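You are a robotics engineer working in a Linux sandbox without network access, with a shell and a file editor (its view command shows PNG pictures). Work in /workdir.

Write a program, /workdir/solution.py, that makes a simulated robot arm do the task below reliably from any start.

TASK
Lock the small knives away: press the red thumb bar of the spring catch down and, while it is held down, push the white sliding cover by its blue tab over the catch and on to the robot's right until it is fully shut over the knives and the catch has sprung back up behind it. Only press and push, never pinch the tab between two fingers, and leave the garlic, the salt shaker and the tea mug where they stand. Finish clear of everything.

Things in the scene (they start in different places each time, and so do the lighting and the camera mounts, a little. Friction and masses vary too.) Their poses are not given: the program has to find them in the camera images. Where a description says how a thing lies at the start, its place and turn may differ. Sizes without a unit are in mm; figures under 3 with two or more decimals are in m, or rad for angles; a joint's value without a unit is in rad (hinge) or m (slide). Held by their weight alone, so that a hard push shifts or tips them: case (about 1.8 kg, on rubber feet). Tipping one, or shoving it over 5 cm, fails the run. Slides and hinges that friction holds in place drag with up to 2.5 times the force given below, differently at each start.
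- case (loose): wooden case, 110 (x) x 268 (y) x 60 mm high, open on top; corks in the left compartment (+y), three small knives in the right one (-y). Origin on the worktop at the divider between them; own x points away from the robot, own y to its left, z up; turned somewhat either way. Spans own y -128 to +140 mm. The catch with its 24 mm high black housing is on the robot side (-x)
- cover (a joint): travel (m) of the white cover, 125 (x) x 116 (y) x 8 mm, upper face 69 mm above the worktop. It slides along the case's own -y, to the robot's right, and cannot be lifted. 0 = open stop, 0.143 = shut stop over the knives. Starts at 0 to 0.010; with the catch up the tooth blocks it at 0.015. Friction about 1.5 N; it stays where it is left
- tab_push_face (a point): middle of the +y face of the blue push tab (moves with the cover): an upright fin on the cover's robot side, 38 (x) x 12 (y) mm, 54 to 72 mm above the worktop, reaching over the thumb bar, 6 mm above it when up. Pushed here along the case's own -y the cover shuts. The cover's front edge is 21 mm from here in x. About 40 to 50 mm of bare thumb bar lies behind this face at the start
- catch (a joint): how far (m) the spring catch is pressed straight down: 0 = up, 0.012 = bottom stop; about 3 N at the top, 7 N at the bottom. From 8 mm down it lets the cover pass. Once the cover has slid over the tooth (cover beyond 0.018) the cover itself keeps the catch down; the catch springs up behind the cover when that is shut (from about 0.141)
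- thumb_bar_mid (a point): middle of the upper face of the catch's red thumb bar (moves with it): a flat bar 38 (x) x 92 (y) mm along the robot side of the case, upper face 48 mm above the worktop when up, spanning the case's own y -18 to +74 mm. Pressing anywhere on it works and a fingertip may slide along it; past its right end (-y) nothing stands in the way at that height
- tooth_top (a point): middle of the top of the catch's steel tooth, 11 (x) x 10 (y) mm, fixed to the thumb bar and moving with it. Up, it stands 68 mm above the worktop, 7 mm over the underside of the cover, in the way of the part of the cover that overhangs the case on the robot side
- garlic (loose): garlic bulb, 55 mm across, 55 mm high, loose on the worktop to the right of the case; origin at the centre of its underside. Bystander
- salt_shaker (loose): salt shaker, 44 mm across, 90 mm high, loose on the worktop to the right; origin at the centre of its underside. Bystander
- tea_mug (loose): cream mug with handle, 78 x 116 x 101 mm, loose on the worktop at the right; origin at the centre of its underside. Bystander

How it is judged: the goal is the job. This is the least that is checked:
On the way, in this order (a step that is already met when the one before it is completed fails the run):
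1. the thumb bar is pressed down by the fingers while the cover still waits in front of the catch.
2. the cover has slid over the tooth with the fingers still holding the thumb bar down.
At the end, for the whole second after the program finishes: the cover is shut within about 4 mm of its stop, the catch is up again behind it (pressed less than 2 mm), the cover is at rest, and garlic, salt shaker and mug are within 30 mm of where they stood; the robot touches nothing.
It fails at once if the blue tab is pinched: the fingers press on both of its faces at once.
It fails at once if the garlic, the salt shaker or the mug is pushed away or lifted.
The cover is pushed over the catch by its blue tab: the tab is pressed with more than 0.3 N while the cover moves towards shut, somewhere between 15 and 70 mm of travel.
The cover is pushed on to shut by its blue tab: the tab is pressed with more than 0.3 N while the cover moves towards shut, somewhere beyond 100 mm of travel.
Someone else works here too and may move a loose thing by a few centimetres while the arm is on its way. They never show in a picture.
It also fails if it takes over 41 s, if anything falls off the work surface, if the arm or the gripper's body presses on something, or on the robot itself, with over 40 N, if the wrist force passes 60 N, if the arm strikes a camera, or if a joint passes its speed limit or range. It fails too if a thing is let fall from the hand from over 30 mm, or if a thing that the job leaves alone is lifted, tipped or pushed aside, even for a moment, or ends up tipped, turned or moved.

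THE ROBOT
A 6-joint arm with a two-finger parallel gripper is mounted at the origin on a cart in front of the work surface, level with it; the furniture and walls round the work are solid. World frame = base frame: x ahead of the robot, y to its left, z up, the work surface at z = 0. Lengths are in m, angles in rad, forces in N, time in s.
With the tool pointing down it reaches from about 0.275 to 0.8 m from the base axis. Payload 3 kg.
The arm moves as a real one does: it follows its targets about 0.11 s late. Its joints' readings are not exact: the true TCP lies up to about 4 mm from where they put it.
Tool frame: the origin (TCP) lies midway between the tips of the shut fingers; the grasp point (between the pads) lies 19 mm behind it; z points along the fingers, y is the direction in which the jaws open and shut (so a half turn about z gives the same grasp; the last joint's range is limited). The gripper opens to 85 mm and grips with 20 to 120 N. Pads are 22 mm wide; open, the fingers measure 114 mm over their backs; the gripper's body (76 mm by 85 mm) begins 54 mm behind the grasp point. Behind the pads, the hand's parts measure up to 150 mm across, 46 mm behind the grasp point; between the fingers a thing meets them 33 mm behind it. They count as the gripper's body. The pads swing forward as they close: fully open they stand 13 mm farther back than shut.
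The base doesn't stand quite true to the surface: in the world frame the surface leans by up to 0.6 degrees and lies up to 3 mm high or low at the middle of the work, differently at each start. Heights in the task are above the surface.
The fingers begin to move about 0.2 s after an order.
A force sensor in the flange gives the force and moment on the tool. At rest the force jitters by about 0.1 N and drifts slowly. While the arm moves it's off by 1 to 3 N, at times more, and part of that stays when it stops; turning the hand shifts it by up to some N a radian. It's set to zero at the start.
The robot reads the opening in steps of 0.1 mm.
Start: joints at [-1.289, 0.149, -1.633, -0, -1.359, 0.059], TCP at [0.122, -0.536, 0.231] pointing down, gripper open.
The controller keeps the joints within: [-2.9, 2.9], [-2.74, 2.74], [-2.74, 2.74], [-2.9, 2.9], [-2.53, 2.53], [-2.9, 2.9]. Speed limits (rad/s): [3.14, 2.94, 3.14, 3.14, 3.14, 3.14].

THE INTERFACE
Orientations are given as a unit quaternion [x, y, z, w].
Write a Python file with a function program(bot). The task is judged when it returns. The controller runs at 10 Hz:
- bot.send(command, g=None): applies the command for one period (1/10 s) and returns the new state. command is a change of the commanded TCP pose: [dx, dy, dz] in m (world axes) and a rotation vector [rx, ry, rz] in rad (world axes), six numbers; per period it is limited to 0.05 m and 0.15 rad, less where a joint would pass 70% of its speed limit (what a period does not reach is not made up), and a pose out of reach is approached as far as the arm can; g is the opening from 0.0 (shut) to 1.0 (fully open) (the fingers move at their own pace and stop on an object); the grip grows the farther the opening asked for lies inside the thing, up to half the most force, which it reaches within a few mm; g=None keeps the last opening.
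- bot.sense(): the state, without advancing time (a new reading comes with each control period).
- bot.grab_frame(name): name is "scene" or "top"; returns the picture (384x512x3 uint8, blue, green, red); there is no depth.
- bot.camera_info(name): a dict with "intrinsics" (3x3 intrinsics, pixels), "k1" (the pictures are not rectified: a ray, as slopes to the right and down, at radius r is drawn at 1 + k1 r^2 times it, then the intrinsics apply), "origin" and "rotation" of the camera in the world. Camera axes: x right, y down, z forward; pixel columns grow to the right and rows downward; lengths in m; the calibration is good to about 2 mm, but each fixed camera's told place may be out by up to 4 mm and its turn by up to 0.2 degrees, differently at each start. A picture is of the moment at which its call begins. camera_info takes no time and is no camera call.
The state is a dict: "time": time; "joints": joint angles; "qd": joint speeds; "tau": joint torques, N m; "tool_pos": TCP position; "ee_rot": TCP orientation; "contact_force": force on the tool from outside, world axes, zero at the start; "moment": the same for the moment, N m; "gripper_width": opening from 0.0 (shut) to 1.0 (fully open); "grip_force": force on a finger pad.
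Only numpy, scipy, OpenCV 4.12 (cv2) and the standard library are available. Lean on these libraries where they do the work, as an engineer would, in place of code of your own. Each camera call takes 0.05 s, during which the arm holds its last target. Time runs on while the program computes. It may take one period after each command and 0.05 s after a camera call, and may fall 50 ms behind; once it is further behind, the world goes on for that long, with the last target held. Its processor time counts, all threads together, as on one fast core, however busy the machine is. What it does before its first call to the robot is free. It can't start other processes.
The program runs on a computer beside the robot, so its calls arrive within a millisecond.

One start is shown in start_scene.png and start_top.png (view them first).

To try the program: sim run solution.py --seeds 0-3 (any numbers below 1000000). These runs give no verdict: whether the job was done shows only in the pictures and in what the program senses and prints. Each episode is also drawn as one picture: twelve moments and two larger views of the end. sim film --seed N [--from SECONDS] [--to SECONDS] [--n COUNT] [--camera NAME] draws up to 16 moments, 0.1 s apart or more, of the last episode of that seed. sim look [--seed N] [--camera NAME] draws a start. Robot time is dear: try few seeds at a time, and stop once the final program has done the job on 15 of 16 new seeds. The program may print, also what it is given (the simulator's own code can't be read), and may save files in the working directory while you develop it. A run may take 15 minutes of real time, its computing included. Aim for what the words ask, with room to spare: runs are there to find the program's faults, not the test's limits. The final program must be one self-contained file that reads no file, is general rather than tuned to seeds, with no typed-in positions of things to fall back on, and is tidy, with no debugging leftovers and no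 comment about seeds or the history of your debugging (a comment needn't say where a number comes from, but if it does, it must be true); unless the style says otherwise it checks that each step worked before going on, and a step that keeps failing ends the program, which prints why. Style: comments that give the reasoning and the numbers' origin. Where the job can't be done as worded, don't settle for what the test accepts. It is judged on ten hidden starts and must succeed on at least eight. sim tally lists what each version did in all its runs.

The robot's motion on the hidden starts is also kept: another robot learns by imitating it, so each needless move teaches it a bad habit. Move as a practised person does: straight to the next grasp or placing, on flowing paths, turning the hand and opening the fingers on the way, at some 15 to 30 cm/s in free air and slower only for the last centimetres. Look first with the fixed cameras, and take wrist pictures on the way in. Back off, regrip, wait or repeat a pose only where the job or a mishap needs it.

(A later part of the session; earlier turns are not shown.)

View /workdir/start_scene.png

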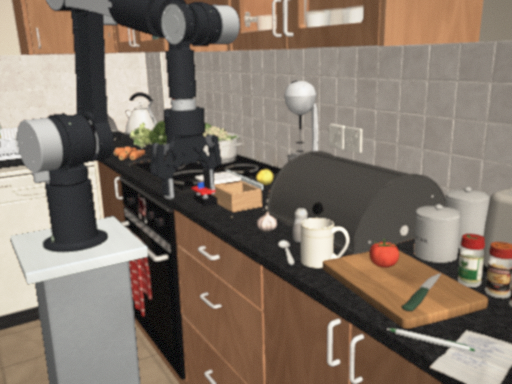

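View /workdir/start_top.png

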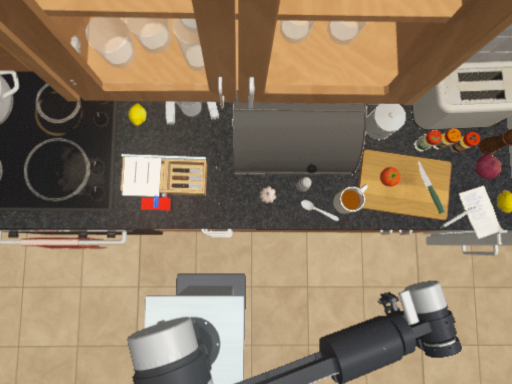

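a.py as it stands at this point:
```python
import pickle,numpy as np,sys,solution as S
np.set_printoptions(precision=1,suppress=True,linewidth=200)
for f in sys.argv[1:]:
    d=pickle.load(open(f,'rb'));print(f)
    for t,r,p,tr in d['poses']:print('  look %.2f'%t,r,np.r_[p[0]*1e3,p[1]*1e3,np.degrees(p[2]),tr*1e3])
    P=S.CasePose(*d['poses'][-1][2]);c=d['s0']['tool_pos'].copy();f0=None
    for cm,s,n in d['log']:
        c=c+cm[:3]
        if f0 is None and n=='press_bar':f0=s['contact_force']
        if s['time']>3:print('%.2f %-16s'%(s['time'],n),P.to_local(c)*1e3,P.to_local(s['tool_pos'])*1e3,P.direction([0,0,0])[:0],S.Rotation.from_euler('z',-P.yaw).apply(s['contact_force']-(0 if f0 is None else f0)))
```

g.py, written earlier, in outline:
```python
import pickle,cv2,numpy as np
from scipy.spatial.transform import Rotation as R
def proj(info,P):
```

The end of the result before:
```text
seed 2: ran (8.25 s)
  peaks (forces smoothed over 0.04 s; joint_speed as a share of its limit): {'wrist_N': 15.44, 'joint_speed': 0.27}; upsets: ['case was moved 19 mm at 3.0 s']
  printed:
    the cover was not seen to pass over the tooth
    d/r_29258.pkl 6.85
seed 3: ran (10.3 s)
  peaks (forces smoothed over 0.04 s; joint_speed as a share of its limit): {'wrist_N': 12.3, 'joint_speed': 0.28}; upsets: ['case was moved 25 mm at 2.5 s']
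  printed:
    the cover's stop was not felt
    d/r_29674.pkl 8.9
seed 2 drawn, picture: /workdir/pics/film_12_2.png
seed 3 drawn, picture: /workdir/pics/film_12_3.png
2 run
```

```bash
cd /workdir; python3 a.py d/r_*; cat > f.py <<'E'
import pickle,cv2,numpy as np,sys,solution as S
from g import proj
rows=[]
for f in sys.argv[1:]:
    d=pickle.load(open(f,'rb'));C=S.CasePose(*d['poses'][-1][2]).to_world([S.BAR_X,S.BAR_Y,.048])
    a=proj(d['top'],C)[0].astype(int);b=proj(d['scene'],C)[0].astype(int)
    T=[im for n,s,im in d['fr'] if n=='top'][-2:]+[d['end']['top']]
    r=[cv2.resize(t[a[1]-65:a[1]+25,a[0]-50:a[0]+70],None,fx=4,fy=4,interpolation=cv2.INTER_CUBIC) for t in T]
    r.append(cv2.resize(d['end']['scene'][b[1]-33:b[1]+27,b[0]-20:b[0]+60],None,fx=6,fy=6,interpolation=cv2.INTER_CUBIC))
    rows.append(np.hstack(r))
cv2.imwrite('pics/f.png',np.vstack(rows))
E
python3 f.py d/r_*
```

View /workdir/pics/f.png

```text
d/r_29258.pkl
  look 2.70 True [512.6  38.5 -13.3   6.9]
  look 3.25 True [529.1  29.6 -13.5   6.9]
  look 3.50 True [529.2  29.6 -13.5   6.9]
  look 3.95 True [529.1  29.6 -13.5   6.9]
  look 4.70 True [529.1  29.6 -13.5   6.9]
  look 6.85 True [524.8   9.9  -7.3  12.9]
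3.10 advance          [-127.2   29.9  134.9] [-136.6   10.   142.2] [] [ 0.2  2.2 -0.6]
3.20 advance          [-121.9   46.1  128.4] [-130.7   28.   136. ] [] [-1.   0.8  0.6]
3.35 advance          [-116.4   60.2  122.6] [-124.3   46.9  128.4] [] [0.6 0.2 0.9]
3.45 advance          [-110.7   70.8  117.7] [-118.1   58.8  124.2] [] [-1.   2.6  0.3]
3.60 advance          [-105.1   78.2  113.4] [-111.3   71.2  117.7] [] [-0.6  1.2  0.9]
3.70 advance          [-99.9  83.2 109.2] [-106.    77.5  114.3] [] [-0.4  0.9  0.7]
3.80 advance          [-95.3  86.1 104.7] [-100.1   82.7  110. ] [] [-0.3  2.6  1.7]
3.90 advance          [-91.6  87.5  99.5] [-95.5  85.8 105. ] [] [-0.6  2.1  0.8]
4.05 advance          [-89.2  87.9  93. ] [-91.8  87.5  98.5] [] [ 1.   1.  -0.1]
4.15 advance          [-88.4  88.   85. ] [-89.6  88.5  93.4] [] [-1.5  1.5  0.5]
4.25 advance          [-88.4  88.   76.5] [-87.   89.7  86.9] [] [-0.   2.1  0.4]
4.35 advance          [-88.4  88.   69.2] [-84.9  90.8  80.2] [] [-0.1  2.1  0.2]
4.45 advance          [-88.4  88.   63.2] [-86.1  90.2  71.8] [] [-0.2  3.1  0.3]
4.55 advance          [-88.4  88.   58.7] [-87.6  89.5  64.7] [] [-0.5  2.1  0.3]
4.65 advance          [-88.4  88.   56. ] [-88.2  89.2  59.8] [] [0.1 1.2 0.5]
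4.80 press_bar        [-88.4  88.   54.2] [-88.5  89.   56.4] [] [0. 0. 0.]
4.90 press_bar        [-88.4  88.   52.4] [-88.4  89.   55.1] [] [-0.3 -0.2  0.1]
5.00 press_bar        [-88.4  88.   50.6] [-88.3  88.7  53.3] [] [-0.7 -0.  -0.8]
5.10 press_bar        [-88.4  88.   48.8] [-88.4  88.4  51.3] [] [ 0.1 -0.5 -0.6]
5.20 press_bar        [-88.4  88.   47. ] [-88.3  87.9  49.4] [] [-0.5 -0.  -0.3]
5.30 press_bar        [-88.4  88.   45.2] [-88.2  87.6  47.6] [] [-1.4  0.5  1.7]
5.40 press_bar        [-88.4  88.   43.4] [-88.2  87.6  45.9] [] [-2.8  1.4  3.5]
5.50 press_bar        [-88.4  88.   41.6] [-88.2  87.6  44.1] [] [-3.5  1.   3.8]
5.60 press_bar        [-88.4  88.   39.8] [-88.2  87.7  42.3] [] [-3.2  2.1  4.6]
5.70 press_bar        [-88.4  88.   38. ] [-88.2  87.6  40.5] [] [-2.8  1.7  5.5]
5.80 push_over_tooth  [-88.6  86.   38. ] [-88.2  87.5  38.9] [] [-3.   4.   5.7]
5.90 push_over_tooth  [-89.  82.  38.] [-88.1  85.9  38.1] [] [-0.5  4.4  6.2]
6.00 push_over_tooth  [-89.7  76.1  38. ] [-88.9  81.8  36.4] [] [0.5 5.5 6.1]
6.10 push_over_tooth  [-90.3  70.1  38. ] [-89.7  76.5  35.2] [] [-1.  12.9 12.1]
6.20 push_over_tooth  [-91.   64.1  38. ] [-90.3  70.6  35.3] [] [1.3 8.6 8.1]
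6.30 push_over_tooth  [-91.6  58.2  38. ] [-91.   64.7  35.3] [] [1.5 9.6 7. ]
6.40 push_over_tooth  [-92.2  52.2  38. ] [-91.7  58.8  35.3] [] [-0.4 10.1  6.9]
6.50 push_over_tooth  [-92.9  46.2  38. ] [-92.4  52.8  35.3] [] [-0.1  9.6  6.7]
6.60 push_over_tooth  [-93.5  40.3  38. ] [-93.1  46.8  35.2] [] [-0.2  9.2  6.1]
6.70 push_over_tooth  [-94.2  34.3  38. ] [-93.8  40.8  35.2] [] [ 1.2 10.4  5.3]
6.80 push_over_tooth  [-94.8  28.3  38. ] [-94.5  34.8  35.2] [] [ 2.1 10.5  5.4]
d/r_29674.pkl
  look 2.60 True [506.3  94.3  13.7   4.2]
  look 3.15 True [506.3  94.3  13.7   4.2]
  look 3.60 True [506.3  94.3  13.7   4.1]
  look 4.35 True [506.3  94.3  13.7   4.1]
  look 6.70 True [506.4  94.3  13.6  44. ]
3.10 advance          [-124.4    5.3  130.8] [-138.1  -12.5  137.8] [] [-4.8  0.2 -1. ]
3.25 advance          [-116.2   20.3  124.1] [-127.     7.   130.3] [] [-2.7 -1.4 -1.3]
3.35 advance          [-109.4   33.4  117.1] [-119.    19.4  125.3] [] [-2.7 -0.6 -1.3]
3.45 advance          [-104.1   44.1  109.8] [-112.1   32.2  118.3] [] [-3.4  0.7 -0.6]
3.55 advance          [-100.3   52.2  102. ] [-106.    43.2  110.7] [] [-3.1  2.3  0.1]
3.70 advance          [-98.   57.2  93.7] [-101.2   52.7  100.9] [] [-2.5 -0.  -0.6]
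3.80 advance          [-97.2  59.   85. ] [-98.4  56.6  94.4] [] [-1.8  1.1 -0.6]
3.90 advance          [-97.2  59.   76.5] [-95.3  58.9  87.2] [] [-2.2  0.3 -0.2]
4.00 advance          [-97.2  59.   69.2] [-93.1  59.5  80.2] [] [-1.6 -0.5  0.4]
4.10 advance          [-97.2  59.   63.2] [-94.6  59.3  71.7] [] [-2.6  0.1  0.2]
4.20 advance          [-97.2  59.   58.7] [-96.1  59.   64.6] [] [-1.1  0.1 -0.6]
4.30 advance          [-97.2  59.   56. ] [-96.6  59.   59.8] [] [-2.1  0.2 -0.2]
4.45 press_bar        [-97.2  59.   54.2] [-97.   58.9  56.4] [] [0. 0. 0.]
4.55 press_bar        [-97.2  59.   52.4] [-96.8  58.9  55.1] [] [ 0.4  0.3 -0.1]
4.65 press_bar        [-97.2  59.   50.6] [-96.9  58.9  53.2] [] [ 0.7  0.6 -0.2]
4.75 press_bar        [-97.2  59.   48.8] [-97.1  58.9  51.2] [] [ 0.9  0.3 -0.6]
4.85 press_bar        [-97.2  59.   47. ] [-97.2  58.9  49.3] [] [ 0.6  1.1 -0.9]
4.95 press_bar        [-97.2  59.   45.2] [-97.2  58.9  47.5] [] [-0.2  0.6 -0.6]
5.05 press_bar        [-97.2  59.   43.4] [-97.2  58.9  45.7] [] [ 1.  -0.1 -1.2]
5.15 press_bar        [-97.2  59.   41.6] [-97.2  58.9  43.9] [] [0.4 0.3 1.6]
5.25 press_bar        [-97.2  59.   39.8] [-97.2  58.9  42.2] [] [-0.1  0.4  2.1]
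5.35 press_bar        [-97.2  59.   38. ] [-97.2  58.9  40.4] [] [0.2 0.7 2.7]
5.45 press_bar        [-97.2  59.   36.2] [-97.2  58.9  38.6] [] [-0.   0.4  3.9]
5.55 press_bar        [-97.2  59.   34.4] [-97.2  58.9  36.8] [] [-0.   0.2  3.6]
5.65 push_over_tooth  [-97.2  57.   34.4] [-97.2  58.9  35.2] [] [0.5 0.6 4.5]
5.75 push_over_tooth  [-97.2  53.   34.4] [-97.2  58.8  34.9] [] [0.7 2.3 5.1]
5.85 push_over_tooth  [-97.2  47.   34.4] [-97.1  56.4  34.7] [] [0.5 5.1 4.5]
5.95 push_over_tooth  [-97.2  41.   34.4] [-97.   51.2  34.5] [] [1.2 5.1 4.5]
6.05 push_over_tooth  [-97.2  35.   34.4] [-97.   45.4  34.3] [] [-0.5  8.2  7.3]
6.15 push_over_tooth  [-97.1  29.   34.4] [-97.   39.4  34.2] [] [-1.1  8.2  7.8]
6.25 push_over_tooth  [-97.1  23.   34.4] [-97.   33.5  34.1] [] [-1.4  8.6  8.4]
6.35 push_over_tooth  [-97.1  17.   34.4] [-97.   27.4  34.1] [] [-1.3  9.5  6.7]
6.45 push_over_tooth  [-97.1  11.   34.4] [-97.1  21.4  34.1] [] [-1.2  7.9  7.7]
6.55 push_over_tooth  [-97.1   5.   34.4] [-97.1  15.4  34.1] [] [0.2 8.7 6.9]
6.65 push_over_tooth  [-97.1  -1.   34.4] [-97.3   9.4  34.1] [] [4.1 9.2 6.4]
6.80 push_shut        [-97.1  -9.   34.4] [-97.4   2.1  34.1] [] [3.8 8.3 5.3]
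6.90 push_shut        [-97.1 -19.   34.4] [-98.   -4.8  33.8] [] [4.3 8.8 5.9]
7.00 push_shut        [-97.1 -31.   34.4] [-99.5 -14.5  32.7] [] [4.8 8.4 7.3]
7.10 push_shut        [-97.1 -42.3  34.4] [-100.4  -25.9   31.9] [] [5.9 4.4 0.2]
7.20 push_shut        [-97.1 -52.3  34.4] [-100.6  -37.3   31.6] [] [2.8 4.4 2.8]
7.30 push_shut        [-97.1 -61.1  34.4] [-100.4  -47.9   31.7] [] [-3.7  4.6  0.4]
7.40 push_shut        [-97.1 -68.5  34.4] [-100.3  -57.7   31.7] [] [-4.3  4.7 -0.6]
7.50 push_shut        [-97.1 -74.6  34.4] [-100.2  -65.5   31.7] [] [-2.6  3.8  0.1]
7.60 push_shut        [-97.1 -79.4  34.4] [-100.2  -71.8   31.7] [] [-4.   3.9  0.5]
7.70 push_shut        [-97.1 -82.8  34.4] [-100.1  -76.6   31.6] [] [-3.8  3.9  0. ]
7.80 push_shut        [-97.1 -84.6  34.4] [-100.   -80.    31.6] [] [-4.2  3.3 -0.1]
7.90 push_shut        [-97.1 -85.8  34.4] [-100.   -82.1   31.6] [] [-4.   4.   0.3]
8.00 push_shut        [-97.1 -87.   34.4] [-100.   -83.4   31.6] [] [-3.8  4.4 -0.2]
8.10 push_shut        [-97.1 -88.2  34.4] [-100.   -84.6   31.6] [] [-3.4  4.1 -0.3]
8.20 push_shut        [-97.1 -89.4  34.4] [-99.9 -85.7  31.6] [] [-3.8  3.8 -0.7]
8.30 push_shut        [-97.1 -90.6  34.4] [-99.9 -86.9  31.6] [] [-3.5  4.3 -0.1]
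8.40 push_shut        [-97.1 -91.8  34.4] [-99.8 -88.2  31.6] [] [-1.2  1.3  0.7]
8.50 push_shut        [-97.1 -93.   34.4] [-99.  -89.8  32.2] [] [-1.8  3.  -2.7]
8.60 push_shut        [-97.1 -94.2  34.4] [-98.  -91.7  33.2] [] [ 1.3  4.9 -5.4]
8.70 push_shut        [-97.1 -95.4  34.4] [-97.3 -93.6  34. ] [] [ 1.3  5.4 -5.6]
8.80 push_shut        [-97.1 -96.6  34.4] [-97.1 -95.2  34.5] [] [ 1.5  6.  -5.4]
8.90 push_shut        [-97.1 -97.8  34.4] [-97.  -96.6  34.6] [] [ 2.   5.4 -6.2]
```

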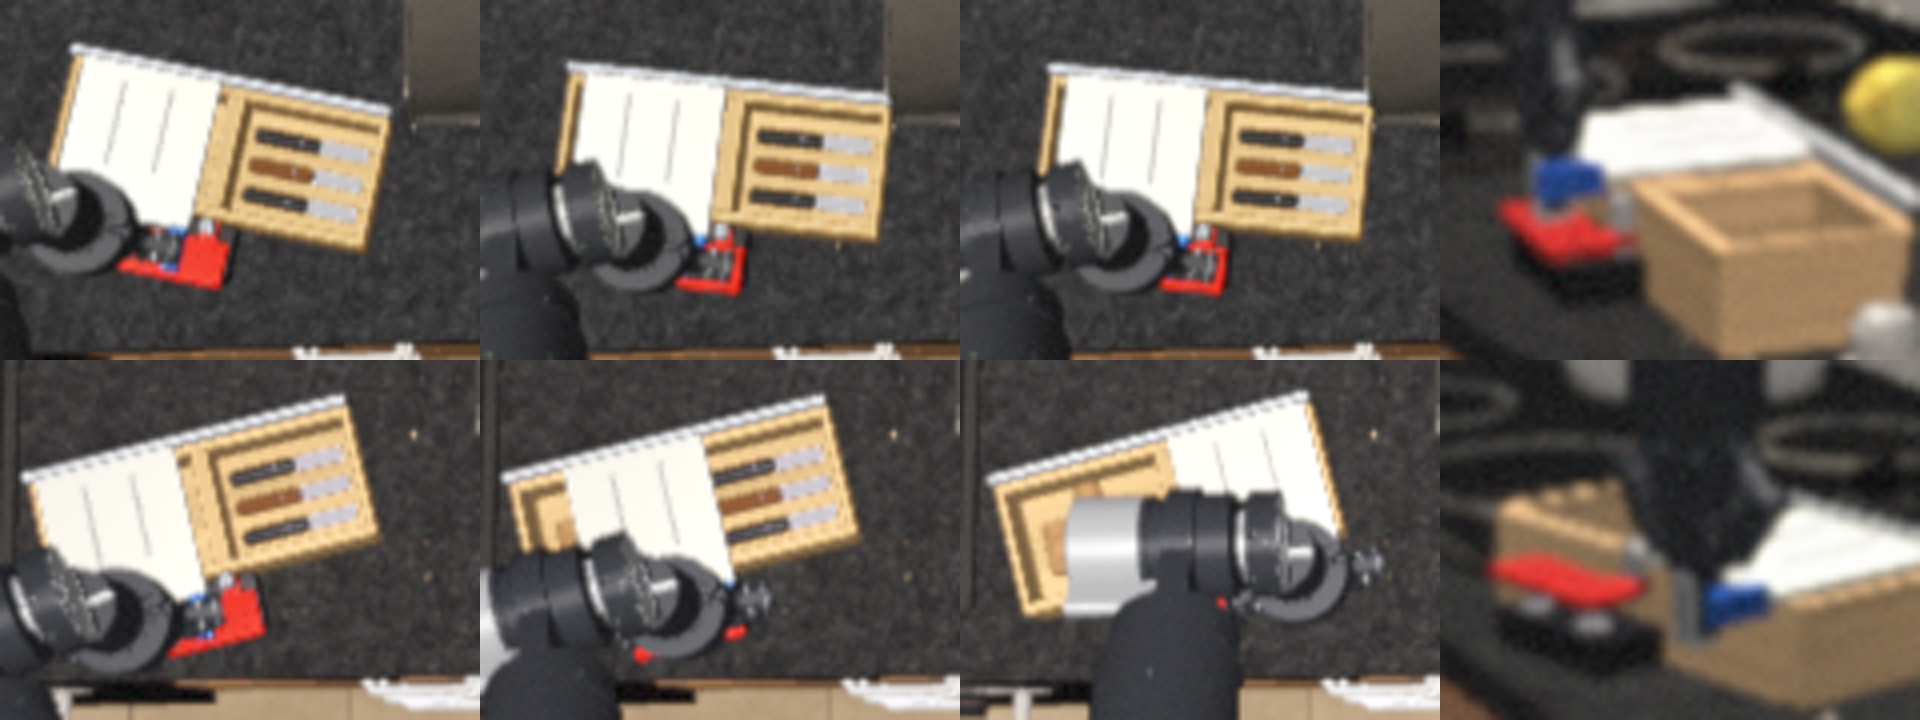

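```bash
cd /workdir; cat > j.py <<'E'
import pickle,numpy as np,sys
np.set_printoptions(precision=1,suppress=True,linewidth=200)
for f in sys.argv[1:]:
    d=pickle.load(open(f,'rb'));q0=None
    for cm,s,n in d['log']:
        if s['time']>3.6:
            if q0 is None:q0=s['joints'];print(np.degrees(q0))
            print('%.2f'%s['time'],(s['joints']-q0)*1e3,s['qd']*1e3,s['tau'][:3])
E
python3 j.py d/r_*; python3 - <<'E'
import pickle,numpy as np,solution as S
d=pickle.load(open('/workdir/d/r_29674.pkl','rb'))
class B:
    def camera_info(s,n):return d[n]
    def grab_frame(s,n):return s.im
b=B();b.im=d['fr'][0][2];t=S.CaseTracker(b);b.im=d['end']['top']
ys=np.arange(-.09,-.15,-.001);st=t.camera.rectify(b.im.astype(np.float32),t.pose,np.arange(.03,.049,.002),ys);print(st.mean(0)[::2].round().T,S.COVER_LEAD_Y-S.falling_edge(st.min(2).mean(0),ys))
b.im=d['end']['scene'];print(S.catch_depth(S.Camera(b,'scene'),t.pose))
E
```

```text
[  17.3   -1.7 -118.4    0.   -63.2   32.2]
3.70 [0. 0. 0. 0. 0. 0.] [ 68.1 255.5 165.1   1.1 108.7   0.4] [11.3 13.8 30.7]
3.80 [ 5.1 25.3 15.4  0.  10.3 -4.3] [ 33.2 239.8 132.4   0.5  98.5 -49.7] [10.6  5.6 28.2]
3.90 [ 6.9 47.2 26.3  0.  20.3 -9.3] [  3.8 199.   84.3   0.7 107.9 -47. ] [10.8  3.7 28. ]
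4.05 [  7.   68.4  33.2  -0.   33.3 -14.2] [ -0.6  98.1  15.2   0.5  87.1 -27.6] [ 7.6  7.7 28.7]
4.15 [  7.   80.1  33.9  -0.   46.3 -16.7] [  1.2 136.2   1.6   0.3 164.  -18.2] [ 4.3  9.3 25.2]
4.25 [  7.   94.3  33.9  -0.   63.8 -17.9] [  0.7 141.6   0.5   0.2 181.5  -5.7] [ 2.1  4.6 11.9]
4.35 [  7.  107.7  32.7  -0.   82.  -18.3] [  0.7 126.8 -47.2  -0.5 176.1  -2.3] [0.1 3.2 2.6]
4.45 [  7.  119.4  25.7  -0.   98.  -18.3] [ -0.2 106.4 -78.3   0.7 143.   -1.8] [-2.   1.9  6.7]
4.55 [  7.  129.1  19.4  -0.  111.  -18.4] [  0.9  84.8 -49.1  -0.6 115.5  -0.5] [-4.3  0.3  7.5]
4.65 [  7.  136.3  15.8  -0.  120.8 -18.4] [  1.6  57.7 -25.9   0.   78.9  -0.1] [-6.5 -0.8  6.9]
4.80 [  7.  141.5  13.4  -0.  127.8 -18.4] [-0.5 18.4 -8.5 -0.9 27.2 -0. ] [-9.9  1.4  6.1]
4.90 [  7.  143.6  12.5  -0.3 131.5 -18.4] [  0.6  24.8 -10.3 -20.4  40.9  -0.5] [-12.1   3.1   5.8]
5.00 [  7.  146.6  11.2  -1.5 135.5 -18.4] [  0.3  31.9 -12.8  -0.4  39.8  -0.1] [-14.3   2.3   5.9]
5.10 [  6.4 149.8  10.1  -1.5 139.5 -18.4] [-13.2  32.1  -9.1   0.1  39.1   0.2] [-12.2   1.9   6. ]
5.20 [  5.3 153.1   9.1  -1.5 143.5 -18.4] [-6.9 30.8 -7.9  0.5 41.7  0.5] [-11.8   1.8   5.8]
5.30 [  4.8 156.2   8.2  -1.5 147.5 -18.4] [-1.2 28.2 -5.2  3.5 32.4 -0.5] [-11.8   1.8   5.8]
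5.40 [  4.7 159.2   7.5  -1.4 151.  -18.4] [-0.  30.1 -6.6  0.7 39.8 -0.3] [-12.5   3.    5. ]
5.50 [  4.7 162.3   6.6  -1.4 155.1 -18.4] [ 0.7 31.2 -8.7  0.  44.1  0.1] [-12.6   3.1   5. ]
5.60 [  4.8 165.5   5.7  -1.4 159.2 -18.4] [ 1.7 33.6 -7.3 -1.  38.7  0.2] [-12.6   3.2   4.8]
5.70 [  4.8 168.7   4.9  -1.4 163.2 -18.4] [-0.1 33.7 -7.6  0.6 42.  -0.3] [-12.7   3.3   4.6]
5.80 [  4.5 171.2   3.9  -1.4 166.9 -19.4] [-14.2   7.2 -13.3  -0.4  28.6 -23.1] [-16.   -2.6   3.5]
5.90 [  1.1 171.2   1.9  -1.4 169.4 -23.3] [-54.2  -0.1 -30.5  -0.5  18.6 -56. ] [-16.7 -17.8   1. ]
6.00 [ -6.2 171.2  -2.4  -1.4 170.9 -30.8] [-92.   -0.9 -55.8   1.6  13.  -93.4] [-17.3 -44.8  -0.2]
6.10 [-16.2 168.2  -8.5  -1.2 172.5 -41.3] [-101.8  -59.5  -56.8   -3.2   20.2 -109.6] [-19.5 -42.3  -2.1]
6.20 [-27.6 161.9 -15.4  -1.4 172.9 -52.7] [-117.5  -62.9  -74.7    0.5    0.7 -113.8] [-17.  -39.8  -0. ]
6.30 [-39.  155.7 -22.5  -1.3 173.8 -64.5] [-111.2  -60.2  -70.1    1.4    7.2 -116.4] [-18.5 -39.7  -0. ]
6.40 [-50.7 149.7 -29.2  -1.3 174.4 -76.3] [-118.4  -60.3  -67.9   -0.5    5.2 -115.9] [-18.4 -39.6  -0.1]
6.50 [-62.6 143.9 -35.7  -1.3 174.9 -88.3] [-119.1  -56.8  -65.     1.1    3.3 -119.3] [-18.4 -39.5   0.2]
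6.60 [ -74.8  138.2  -42.1   -1.3  175.4 -100.4] [-122.3  -55.4  -62.    -1.1    3.2 -120.4] [-18.3 -39.5   0.3]
6.70 [ -87.   132.7  -48.2   -1.3  175.9 -112.6] [-122.1  -55.3  -60.6   -0.9    3.9 -120.4] [-18.2 -39.5   0.5]
6.80 [ -99.4  127.3  -54.2   -1.3  176.3 -125. ] [-124.2  -54.3  -59.1    0.8    5.2 -121.7] [-18.2 -39.4   0.7]
[  21.6   -4.7 -123.     0.   -61.7    8.6]
3.70 [0. 0. 0. 0. 0. 0.] [ 89.1 147.6  15.9  -0.5 122.5  10.9] [13.2 11.3 28.4]
3.80 [ 8.4 16.3  0.6 -0.  17.8  1. ] [ 66.5 175.1   0.1   1.1 212.8   6.7] [10.7 11.8 24.1]
3.90 [12.7 33.5  0.6  0.  38.7  1.6] [ 18.3 161.3   0.8   0.8 203.6   1.9] [10.3  6.4  9.8]
4.00 [13.3 48.4 -1.4 -0.  58.4  1.8] [  0.2 135.7 -60.1   0.4 188.    1.6] [11.3  6.3  2.7]
4.10 [13.3 60.9 -8.9  0.  75.6  1.9] [  1.2 115.9 -76.6   0.9 153.7   0.6] [10.8  5.4  6.9]
4.20 [ 13.3  71.4 -15.2   0.   89.7   2. ] [  0.5  91.6 -49.3  -1.8 122.7   1.6] [10.6  3.9  7.3]
4.30 [ 13.3  79.2 -18.8   0.  100.2   2. ] [ -0.2  63.3 -27.    0.   82.6  -0.6] [10.5  2.5  6.7]
4.45 [ 13.3  85.  -21.3  -0.  107.8   2. ] [ 1.3 21.8 -8.8  1.  30.6  1.2] [10.3  4.9  6. ]
4.55 [ 13.3  87.2 -22.3  -0.  111.7   2. ] [ -0.6  27.4 -12.9  -0.2  44.6   1.7] [10.2  6.6  5.6]
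4.65 [ 13.3  90.5 -23.5   0.  116.1   2. ] [  0.3  34.4 -10.8   1.3  42.5  -0.1] [10.1  5.8  5.8]
4.75 [ 13.3  94.  -24.7   0.  120.4   2. ] [ -0.1  34.7 -10.7   0.4  42.5  -0.1] [10.   5.3  5.8]
4.85 [ 13.3  97.5 -25.8  -0.  124.7   2.1] [  0.6  34.5 -13.    0.3  45.4   0.1] [9.9 5.2 5.7]
4.95 [ 13.3 100.9 -26.8   0.  129.1   2. ] [-0.2 32.  -8.4  0.3 43.2  0.1] [9.8 5.2 5.6]
5.05 [ 13.3 104.3 -27.7   0.  133.4   2.1] [ 0.5 33.5 -9.6 -0.2 44.4  1. ] [9.7 5.2 5.6]
5.15 [ 13.3 107.7 -28.6   0.  137.7   2.1] [ 2.1 32.3 -7.8  1.4 39.7 -0.4] [9.5 5.2 5.4]
5.25 [ 13.3 111.  -29.4   0.  141.6   2.1] [-0.8 32.9 -8.7 -1.1 40.9 -0.4] [9.4 6.2 4.7]
5.35 [ 13.3 114.4 -30.3   0.  146.    2.1] [  0.8  34.9 -10.2   0.2  44.5   1.4] [9.3 6.2 4.7]
5.45 [ 13.3 117.9 -31.2   0.  150.4   2.1] [ 1.4 34.8 -9.4  1.1 44.4  0.9] [9.2 6.3 4.5]
5.55 [ 13.3 121.5 -32.    0.  154.9   2.1] [ 0.3 34.7 -8.5 -0.6 43.4  1.8] [9.1 6.5 4.4]
5.65 [ 13.3 124.5 -32.8  -0.  158.7   2. ] [-0.4 17.2 -5.   0.6 22.5  0.2] [0.  2.2 4.3]
5.75 [ 13.1 125.  -33.1   0.  159.7  -0.3] [-19.1  -0.7  -3.6   4.2   3.5 -74.6] [-16.6   2.5   3.5]
5.85 [  7.2 125.  -33.5   0.1 160.4  -9.9] [ -98.9    0.3   -4.3    1.8    5.9 -119.1] [-18.6  -1.2   2.9]
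5.95 [ -5.1 125.  -34.2   0.1 160.7 -23. ] [-137.2   -0.6   -6.4    0.6    0.9 -136.3] [-16.6  -4.3   2.9]
6.05 [-18.9 125.  -34.6   0.2 160.6 -37.1] [-139.3    0.5   -3.7    0.7   -0.4 -138.9] [-17.4  -6.3   2.4]
6.15 [-33.1 125.  -34.9   0.2 160.6 -51.4] [-143.5    0.    -3.1    0.8    1.  -142.4] [-17.3  -7.3   2.5]
6.25 [-47.4 125.  -35.1   0.2 160.6 -65.7] [-144.2    1.2   -1.8   -0.2    1.4 -141.5] [-17.3  -7.2   2.7]
6.35 [-61.8 125.  -35.2   0.2 160.6 -80.2] [-145.     1.3   -1.3    0.9    1.5 -141.3] [-17.3  -6.1   3.2]
6.45 [-76.2 125.  -35.2   0.2 160.6 -94.6] [-143.9   -0.7    0.8    0.4    2.1 -140.8] [-17.3  -3.9   4.2]
6.55 [ -90.7  125.   -35.1    0.2  160.6 -109.1] [-143.1    0.5   -1.4   -0.5    0.8 -142.7] [-17.3  -0.8   5.9]
6.65 [-105.1  125.   -35.1    0.2  160.8 -123.6] [-143.1    1.4   -0.    -0.     6.4 -140.8] [-17.4   3.4   8.1]
6.80 [-122.6  125.   -35.1    0.2  161.8 -141.2] [-124.    -0.2    0.4   -0.5    2.8 -141.7] [-21.1   9.8  11.4]
6.90 [-139.2  125.8  -35.1    0.2  162.  -159. ] [-205.8   20.2   -0.8    1.2    0.3 -208.4] [-21.5  10.3  16.7]
7.00 [-162.5  128.4  -35.1    0.2  162.  -182.6] [-261.9   32.3    1.7    1.    -1.1 -255.3] [-21.6   9.9  24.3]
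7.10 [-190.   132.4  -32.9    0.1  162.  -209.7] [-283.    47.2   29.6   -1.    -5.2 -265.9] [-17.7   6.8  25.8]
7.20 [-217.2  137.   -28.8    0.1  161.9 -235.7] [-256.5   44.8   46.9   -0.7   -2.8 -242.2] [-16.    6.4  25. ]
7.30 [-242.5  141.7  -23.6    0.1  161.6 -260.3] [-251.3   49.5   55.6   -0.4   -2.9 -224.7] [-16.6   5.1  29.8]
7.40 [-265.6  146.5  -18.5    0.1  161.6 -280.9] [-204.1   44.7   45.3    0.2   -0.8 -187.4] [-13.7   2.9  30.4]
7.50 [-283.9  150.7  -14.1    0.1  161.6 -298.3] [-160.6   38.9   41.4    1.1   -3.6 -154.1] [-13.7   2.9  30.2]
7.60 [-298.4  154.3  -10.3    0.1  161.6 -312.4] [-126.9   32.8   33.6    1.7    3.4 -123.5] [-13.4   2.5  30.2]
7.70 [-309.6  157.3   -7.2    0.1  161.6 -323.4] [-95.1  26.2  27.3   0.9  -0.6 -92.2] [-12.9   2.1  30. ]
7.80 [-317.5  159.4   -4.9    0.1  161.6 -331.1] [-60.5  16.8  16.7  -0.4  -1.9 -56.2] [-12.2   1.6  29.9]
7.90 [-322.2  160.7   -3.5    0.1  161.6 -335.8] [-35.3   9.4  10.9   0.    1.2 -35.7] [-12.6   1.9  30. ]
8.00 [-325.3  161.6   -2.6    0.1  161.6 -339. ] [-27.    7.6   8.   -1.3  -0.6 -28.8] [-13.2   2.3  30.3]
8.10 [-327.9  162.3   -1.8    0.1  161.6 -341.8] [-27.5   7.    7.5   0.1   0.3 -26.8] [-13.3   2.4  30.4]
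8.20 [-330.6  163.1   -0.9    0.1  161.6 -344.5] [-27.2   7.9   9.1  -0.7  -1.3 -28.6] [-13.3   2.3  30.4]
8.30 [-333.3  164.    -0.1    0.1  161.6 -347.3] [-27.7   8.    9.6  -1.4  -1.2 -27.5] [-13.3   2.2  30.4]
8.40 [-336.1  164.8    0.8    0.   161.8 -350.1] [-28.9   4.6  12.7  -0.3  15.9 -30.5] [-13.1   2.1  30.1]
8.50 [-339.5  165.5    3.1    0.1  161.7 -353.6] [-40.2   7.   30.4   0.    0.7 -32.6] [-13.7   1.4  30.7]
8.60 [-343.4  166.3    6.4    0.1  160.7 -356.9] [-39.7   5.7  33.3  -1.1 -16.1 -32.1] [-14.5   0.8  29.8]
8.70 [-347.2  166.9    9.1    0.1  159.3 -360. ] [-37.8   6.8  21.1  -1.1 -10.9 -29.9] [-14.4   0.9  29.4]
8.80 [-350.8  167.6   11.     0.2  158.5 -363. ] [-35.4   6.9  16.4  -0.4  -6.6 -28.6] [-14.6   1.1  29.5]
8.90 [-354.   168.4   12.2    0.2  158.3 -365.7] [-28.4  10.1  10.3   0.1   0.4 -26.7] [-14.5   1.   29.5]
[[249. 248. 247. 246. 243. 232. 197. 165. 138. 100.  72.  61.  57.  57.
   59.  61.  61.  60.  60.  62.  64.  67.  67.  65.  63.  63.  61.  60.
   59.  60.]
 [254. 254. 253. 252. 250. 243. 219. 203. 182. 137.  93.  67.  57.  58.
   59.  61.  61.  60.  61.  62.  65.  68.  68.  65.  63.  63.  61.  60.
   60.  61.]
 [255. 255. 254. 253. 251. 247. 234. 229. 211. 163. 111.  77.  63.  61.
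   63.  64.  64.  63.  64.  66.  70.  72.  71.  68.  67.  66.  65.  63.
   63.  64.]] 0.12562845489355773
0.0024062136264239777
```

```bash
cd /workdir; python3 - <<'E'
import pickle,numpy as np,solution as S
d=pickle.load(open('/workdir/d/r_29674.pkl','rb'))
print([(round(s['time'],2),round(s['gripper_width']*85,1),round(s['grip_force'])) for c,s,n in d['log'][:16]])
class B:
    def camera_info(s,n):return d[n]
    def grab_frame(s,n):return s.im
b=B();b.im=d['fr'][0][2];t=S.CaseTracker(b);b.im=d['end']['top'];t.pose=S.CasePose(*d['poses'][-1][2])
ys=np.arange(-.11,-.15,-.001);st=t.camera.rectify(b.im.astype(np.float32),t.pose,np.arange(.03,.049,.002),ys);print(st.mean(0)[::2].round().T)
st=t.camera.rectify(d['fr'][-1][2].astype(np.float32),t.pose,np.arange(.03,.049,.002),ys);print(st.mean(0)[::2].round().T)
b.im=d['end']['scene'];print(S.catch_depth(S.Camera(b,'scene'),t.pose))
E
cat > e2.txt <<'E'

def program(bot):
    import pickle
    np.set_printoptions(precision=1,suppress=True,linewidth=200)
    case=CaseTracker(bot);hand=Hand(bot);tilt=np.radians(4);G=[0.]
    def step(target,yaw=None):
        self=hand
        yaw = self.yaw if yaw is None else yaw
        attitude = Rotation.from_euler("xz", [np.pi-tilt, yaw])
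        shift, turn = target - self.target, (attitude * self.attitude.inv()).as_rotvec()
        self.state = self.bot.send(np.r_[shift, turn], G[0]/.085)
        self.velocity, self.yaw_rate = shift / PERIOD, (yaw - self.yaw) / PERIOD
        self.target, self.yaw, self.attitude = np.array(target), yaw, attitude
    hand.step=step
    approach(hand,case);f0=press_bar(hand);P=case.pose;p0=hand.target.copy()
    ahead=P.direction([0,-1.,0]);fr=[]
    def show():
        print('%.2f'%hand.state['time'],'%.0f %.1f'%(G[0]*1e3,hand.state['gripper_width']*85),P.to_local(hand.target)*1e3,P.to_local(hand.position)*1e3,Rotation.from_euler('z',-P.yaw).apply(hand.force-f0),'%.1f'%hand.state['grip_force'])
    def look():
        fr.append(bot.grab_frame('scene'))
        r=case.update(-.04);print('   ',r,P.to_local(case.pose.to_world([0,0,0]))*1e3,'%.1f %.1f'%(np.degrees(case.pose.yaw-P.yaw),case.travel*1e3))
    look()
    ws=np.r_[np.arange(1,12)*.005,[.055]*5]
    for k,w in enumerate(ws):
        G[0]=w;wl=ws[k-1] if k else 0
        a=np.arcsin((wl/2-.006)/.057);back=.057*(np.cos(np.radians(6))-np.cos(a))
        step(p0+ahead*wl/2+[0,0,wl/2*np.sin(tilt)-back]);show()
        if k in(5,9,15):look()
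    for k in range(3):step(hand.target+[0,0,.004]+ahead*.003);show()
    for k in range(36):
        step(hand.target+ahead*.003);show()
        if -(hand.force-f0)@ahead>8:break
    fr.append(bot.grab_frame('scene'))
    hand.lift_clear(P)
    b=Camera(bot,'scene').project(P.to_world([[BAR_X,0,.05]]))[0].astype(int)
    cv2.imwrite('pics/x%d.png'%(P.x*1e3),np.hstack([cv2.resize(f[b[1]-45:b[1]+20,b[0]-25:b[0]+35],None,fx=6,fy=6,interpolation=cv2.INTER_CUBIC) for f in fr]))
    print(catch_depth(Camera(bot,'scene'),P))
E
cat solution.py e2.txt > e2.py; sim run e2.py --seeds 2
```

```text
[(0.15, 85.1, 0), (0.25, 85.1, 0), (0.35, 72.8, 0), (0.45, 58.7, 0), (0.55, 43.8, 0), (0.65, 28.1, 0), (0.75, 12.2, 0), (0.85, 0.3, 0), (0.95, 0.0, 0), (1.05, 0.0, 0), (1.15, 0.0, 0), (1.25, 0.0, 0), (1.35, 0.0, 0), (1.45, 0.0, 0), (1.55, 0.0, 0), (1.65, 0.0, 0)]
[[250. 250. 250. 250. 250. 249. 245. 221. 183. 160. 130.  90.  69.  60.
   57.  57.  58.  60.  61.  61.]
 [255. 255. 255. 255. 255. 255. 253. 237. 213. 207. 179. 128.  88.  64.
   57.  57.  59.  60.  61.  61.]
 [255. 255. 255. 255. 255. 255. 254. 245. 233. 236. 211. 156. 106.  72.
   62.  61.  62.  64.  64.  65.]]
[[110. 110. 110. 110. 114. 122. 137. 149. 133.  95.  71.  60.  56.  55.
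   53.  54.  56.  57.  58.  58.]
 [158. 157. 156. 157. 163. 172. 190. 205. 185. 135.  94.  67.  57.  55.
   53.  54.  56.  57.  57.  58.]
 [190. 190. 189. 189. 195. 205. 223. 238. 219. 164. 114.  76.  63.  60.
   57.  58.  60.  61.  61.  62.]]
0.002036270805491627
seed 2: ran (13.9 s)
  peaks (forces smoothed over 0.04 s; joint_speed as a share of its limit): {'wrist_N': 18.6, 'joint_speed': 0.27}; upsets: ['case was moved 19 mm at 3.0 s']
  printed:
        True [-0.3  0.   0. ] 0.2 7.1
    5.90 5 0.0 [-97.   57.8  38. ] [-96.9  57.7  38.5] [-2.5  1.2  6.3] 2.7
    6.00 10 0.0 [-97.   55.3  38.4] [-96.8  57.5  38.4] [-2.7  3.   6.5] 2.8
    6.10 15 5.0 [-97.   52.8  38.7] [-97.   54.9  37.5] [-0.8  5.7  6.3] 3.0
    6.20 20 9.9 [-97.   50.3  38.8] [-97.2  52.2  36.3] [-0.3  8.7  8.7] 4.5
    6.30 25 15.0 [-97.   47.8  38.9] [-97.1  49.8  36.1] [-4.1  8.6 17.5] 9.0
    6.40 30 20.0 [-97.   45.3  38.8] [-97.2  47.3  36.2] [-3.8  9.4 16.1] 8.3
        True [-0.4  0.   0. ] 0.2 10.1
    6.60 35 30.0 [-97.   42.8  38.6] [-97.2  43.5  35.9] [-1.6  0.5 14.8] 10.3
    6.70 40 30.0 [-97.   40.3  38.4] [-97.1  42.7  36.1] [-6.  13.2 11.3] 9.5
    6.80 45 34.9 [-97.   37.8  38. ] [-97.1  40.1  35.7] [-4.  12.5 15.3] 10.5
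    6.90 50 40.0 [-97.   35.3  37.4] [-97.1  37.6  35.3] [-4.5 11.9 16.3] 10.2
        True [-0.2 -0.2  0. ] 0.2 30.4
    7.10 55 50.0 [-97.   32.8  36.8] [-97.4  34.   34.3] [ 0.9  3.7 11.2] 7.4
    7.20 55 50.0 [-97.   30.3  36. ] [-97.2  33.2  34.2] [-5.8 12.6 14.4] 7.9
    7.30 55 55.0 [-97.   30.3  36. ] [-97.3  30.9  33.4] [-3.7 10.1 16. ] 8.5
    7.40 55 55.0 [-97.   30.3  36. ] [-97.2  30.8  33.5] [-5.2 11.3 11.8] 7.4
    7.50 55 55.0 [-97.   30.3  36. ] [-97.2  30.8  33.5] [-4.9 11.3 12. ] 7.5
    7.60 55 55.0 [-97.   30.3  36. ] [-97.3  30.8  33.5] [-5.  11.6 11.9] 7.5
        True [-0.1 -0.5  0. ] 0.3 40.2
    7.80 55 55.0 [-97.   27.3  40. ] [-97.1  30.6  33.8] [-3.6  8.7  3.2] 4.7
    7.90 55 55.0 [-97.   24.3  44. ] [-96.6  28.5  35.9] [-4.6  7.1  2. ] 4.6
    8.00 55 55.0 [-97.   21.3  48. ] [-96.3  25.3  39.8] [ 0.   4.1 -3.6] 2.2
    8.10 55 55.0 [-97.   18.3  48. ] [-96.5  21.9  43.1] [ 0.6  4.9 -2.6] 2.4
    8.20 55 55.0 [-97.   15.3  48. ] [-96.7  18.5  44.9] [ 0.4  4.8 -4. ] 2.4
    8.30 55 55.0 [-97.   12.3  48. ] [-96.9  15.2  46.3] [-0.4  5.4 -4.2] 2.4
    8.40 55 55.0 [-97.    9.3  48. ] [-96.8  12.1  47.3] [ 0.4  5.2 -4.2] 2.4
    8.50 55 55.0 [-97.    6.3  48. ] [-96.8   9.1  47.9] [ 0.9  4.3 -4.5] 2.4
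    8.60 55 55.0 [-97.    3.3  48. ] [-96.8   6.1  48.2] [ 1.   4.8 -5.1] 2.4
    8.70 55 55.0 [-97.    0.3  48. ] [-96.9   3.1  48.4] [ 1.   4.8 -4.7] 2.3
    8.80 55 55.0 [-97.   -2.7  48. ] [-97.    0.1  48.5] [ 1.7  4.5 -4.2] 2.4
    8.90 55 55.0 [-97.   -5.7  48. ] [-97.2  -2.9  48.6] [ 1.8  5.5 -4. ] 2.4
    9.00 55 55.0 [-97.   -8.7  48. ] [-97.3  -5.9  48.6] [ 1.5  5.2 -3.8] 2.4
    9.10 55 55.0 [-97.  -11.7  48. ] [-97.4  -8.9  48.7] [ 2.5  5.3 -3.3] 2.4
    9.20 55 55.0 [-97.  -14.7  48. ] [-97.5 -11.9  48.8] [ 3.3  5.3 -4.1] 2.4
    9.30 55 55.0 [-97.  -17.7  48. ] [-97.5 -14.9  48.9] [ 3.8  4.9 -3. ] 2.4
    9.40 55 55.0 [-97.  -20.7  48. ] [-97.7 -17.9  49. ] [ 3.5  5.5 -2. ] 2.4
    9.50 55 55.0 [-97.  -23.7  48. ] [-97.8 -20.9  49. ] [ 3.9  4.7 -2.3] 2.4
    9.60 55 55.0 [-97.  -26.7  48. ] [-97.9 -24.1  49.1] [ 3.8  4.5 -2.8] 2.4
    9.70 55 55.0 [-97.  -29.7  48. ] [-98.  -27.2  49.1] [ 4.1  5.  -1.3] 2.4
    9.80 55 55.0 [-97.  -32.7  48. ] [-98.1 -30.3  49.2] [ 4.3  5.  -2. ] 2.4
    9.90 55 55.0 [-97.  -35.7  48. ] [-98.2 -33.3  49.2] [ 3.6  4.8 -2.1] 2.4
    10.00 55 55.0 [-97.  -38.7  48. ] [-98.  -36.2  49.2] [ 3.5  5.1 -1. ] 2.4
    10.10 55 55.0 [-97.  -41.7  48. ] [-98.  -39.2  49.2] [ 4.2  5.1 -2.3] 2.4
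    10.20 55 55.0 [-97.  -44.7  48. ] [-98.  -42.2  49.2] [ 3.4  4.6 -1.4] 2.4
    10.30 55 55.0 [-97.  -47.7  48. ] [-98.  -45.2  49.2] [ 4.8  5.  -2.1] 2.4
    10.40 55 55.0 [-97.  -50.7  48. ] [-98.  -48.2  49.2] [ 3.3  5.1 -1.5] 2.4
    10.50 55 55.0 [-97.  -53.7  48. ] [-98.  -51.1  49.2] [ 3.8  5.1 -1.5] 2.4
    10.60 55 55.0 [-97.  -56.7  48. ] [-98.  -54.1  49.2] [ 3.9  5.1 -1.4] 2.4
    10.70 55 55.0 [-97.  -59.7  48. ] [-98.  -57.1  49.2] [ 4.3  6.7 -1.1] 2.4
    10.80 55 55.0 [-97.  -62.7  48. ] [-98.  -60.1  49.2] [ 4.4  5.  -0.7] 2.4
    10.90 55 55.0 [-97.  -65.7  48. ] [-98.  -63.1  49.2] [ 4.3  4.9 -0.6] 2.4
    11.00 55 55.0 [-97.  -68.7  48. ] [-98.  -66.1  49.2] [ 4.8  4.9 -1.4] 2.4
    11.10 55 55.0 [-97.  -71.7  48. ] [-98.  -69.1  49.2] [ 3.8  5.3 -1. ] 2.4
    11.20 55 55.0 [-97.  -74.7  48. ] [-98.  -72.   49.2] [ 3.7  5.7 -0.3] 2.4
    11.30 55 55.0 [-97.  -77.7  48. ] [-98.  -75.   49.3] [ 4.   5.5 -0.4] 2.4
    11.40 55 55.0 [-97.  -80.7  48. ] [-98.  -78.   49.2] [ 3.9  4.9 -0.6] 2.4
    11.50 55 55.0 [-97.  -83.7  48. ] [-98.  -81.   49.3] [ 4.1  4.7 -1.2] 2.4
    11.60 55 55.0 [-97.  -86.7  48. ] [-98.  -84.   49.2] [ 3.9  5.4 -1.4] 2.4
    0.005399843625128825
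seed 2 drawn, picture: /workdir/pics/film_13_2.png
1 run
```

```bash
cd /workdir; cp pics/x529.png pics/x.png; ls pics/x*
```

View /workdir/pics/x.png

```text
pics/x.png
pics/x529.png
```

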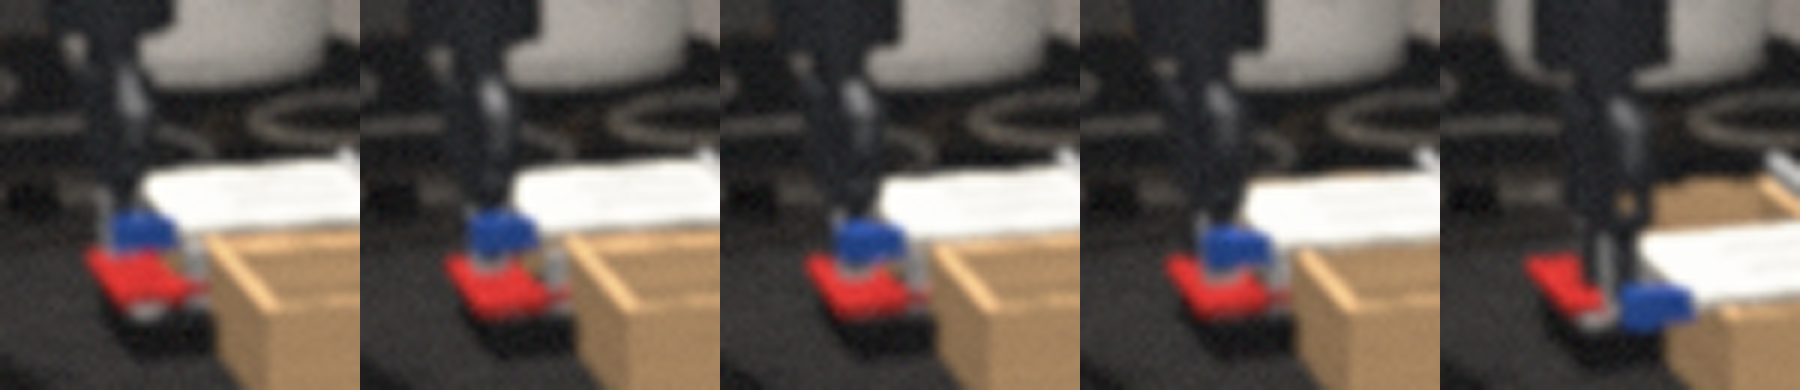

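View /workdir/pics/film_13_2.png

```bash
cd /workdir; sim film --seed 2 --from 7.6 --to 12.6 --n 6 --camera top
```

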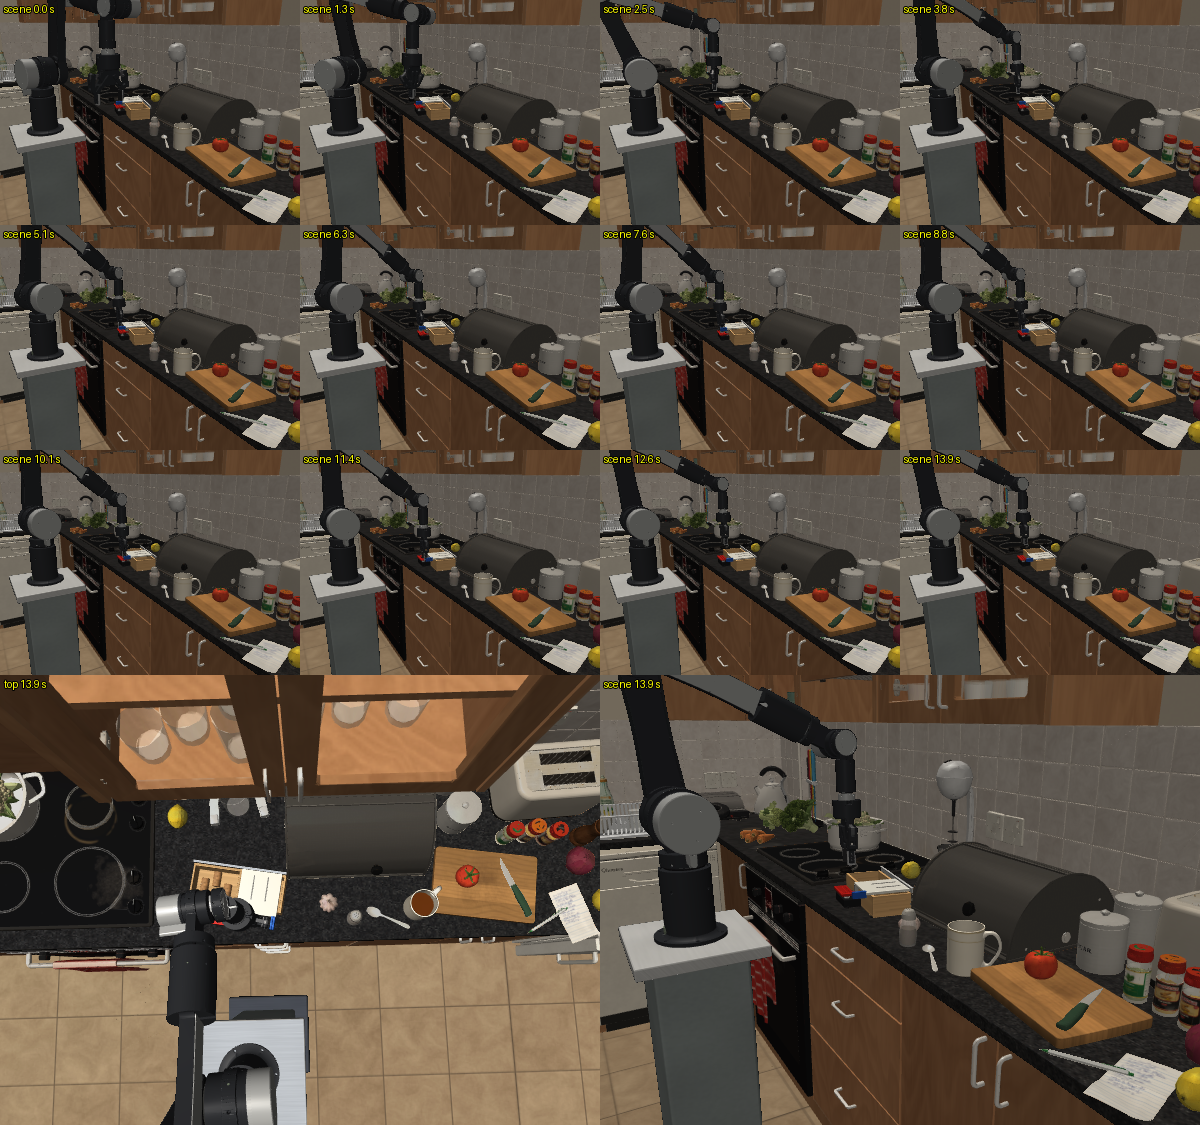

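```text
picture: /workdir/pics/part_0_2.png
```

```bash
cd /workdir; python3 -c "
import cv2,numpy as np
a=cv2.imread('pics/film_13_2.png');b=cv2.imread('pics/part_0_2.png');print(b.shape)
cv2.imwrite('pics/z.png',np.hstack([cv2.resize(a[840:940,170:310],None,fx=6,fy=6,interpolation=cv2.INTER_CUBIC),cv2.resize(a[830:930,810:930],None,fx=6,fy=6,interpolation=cv2.INTER_CUBIC)]))"
```

View /workdir/pics/z.png

View /workdir/pics/part_0_2.png

```text
(600, 1200, 3)
```

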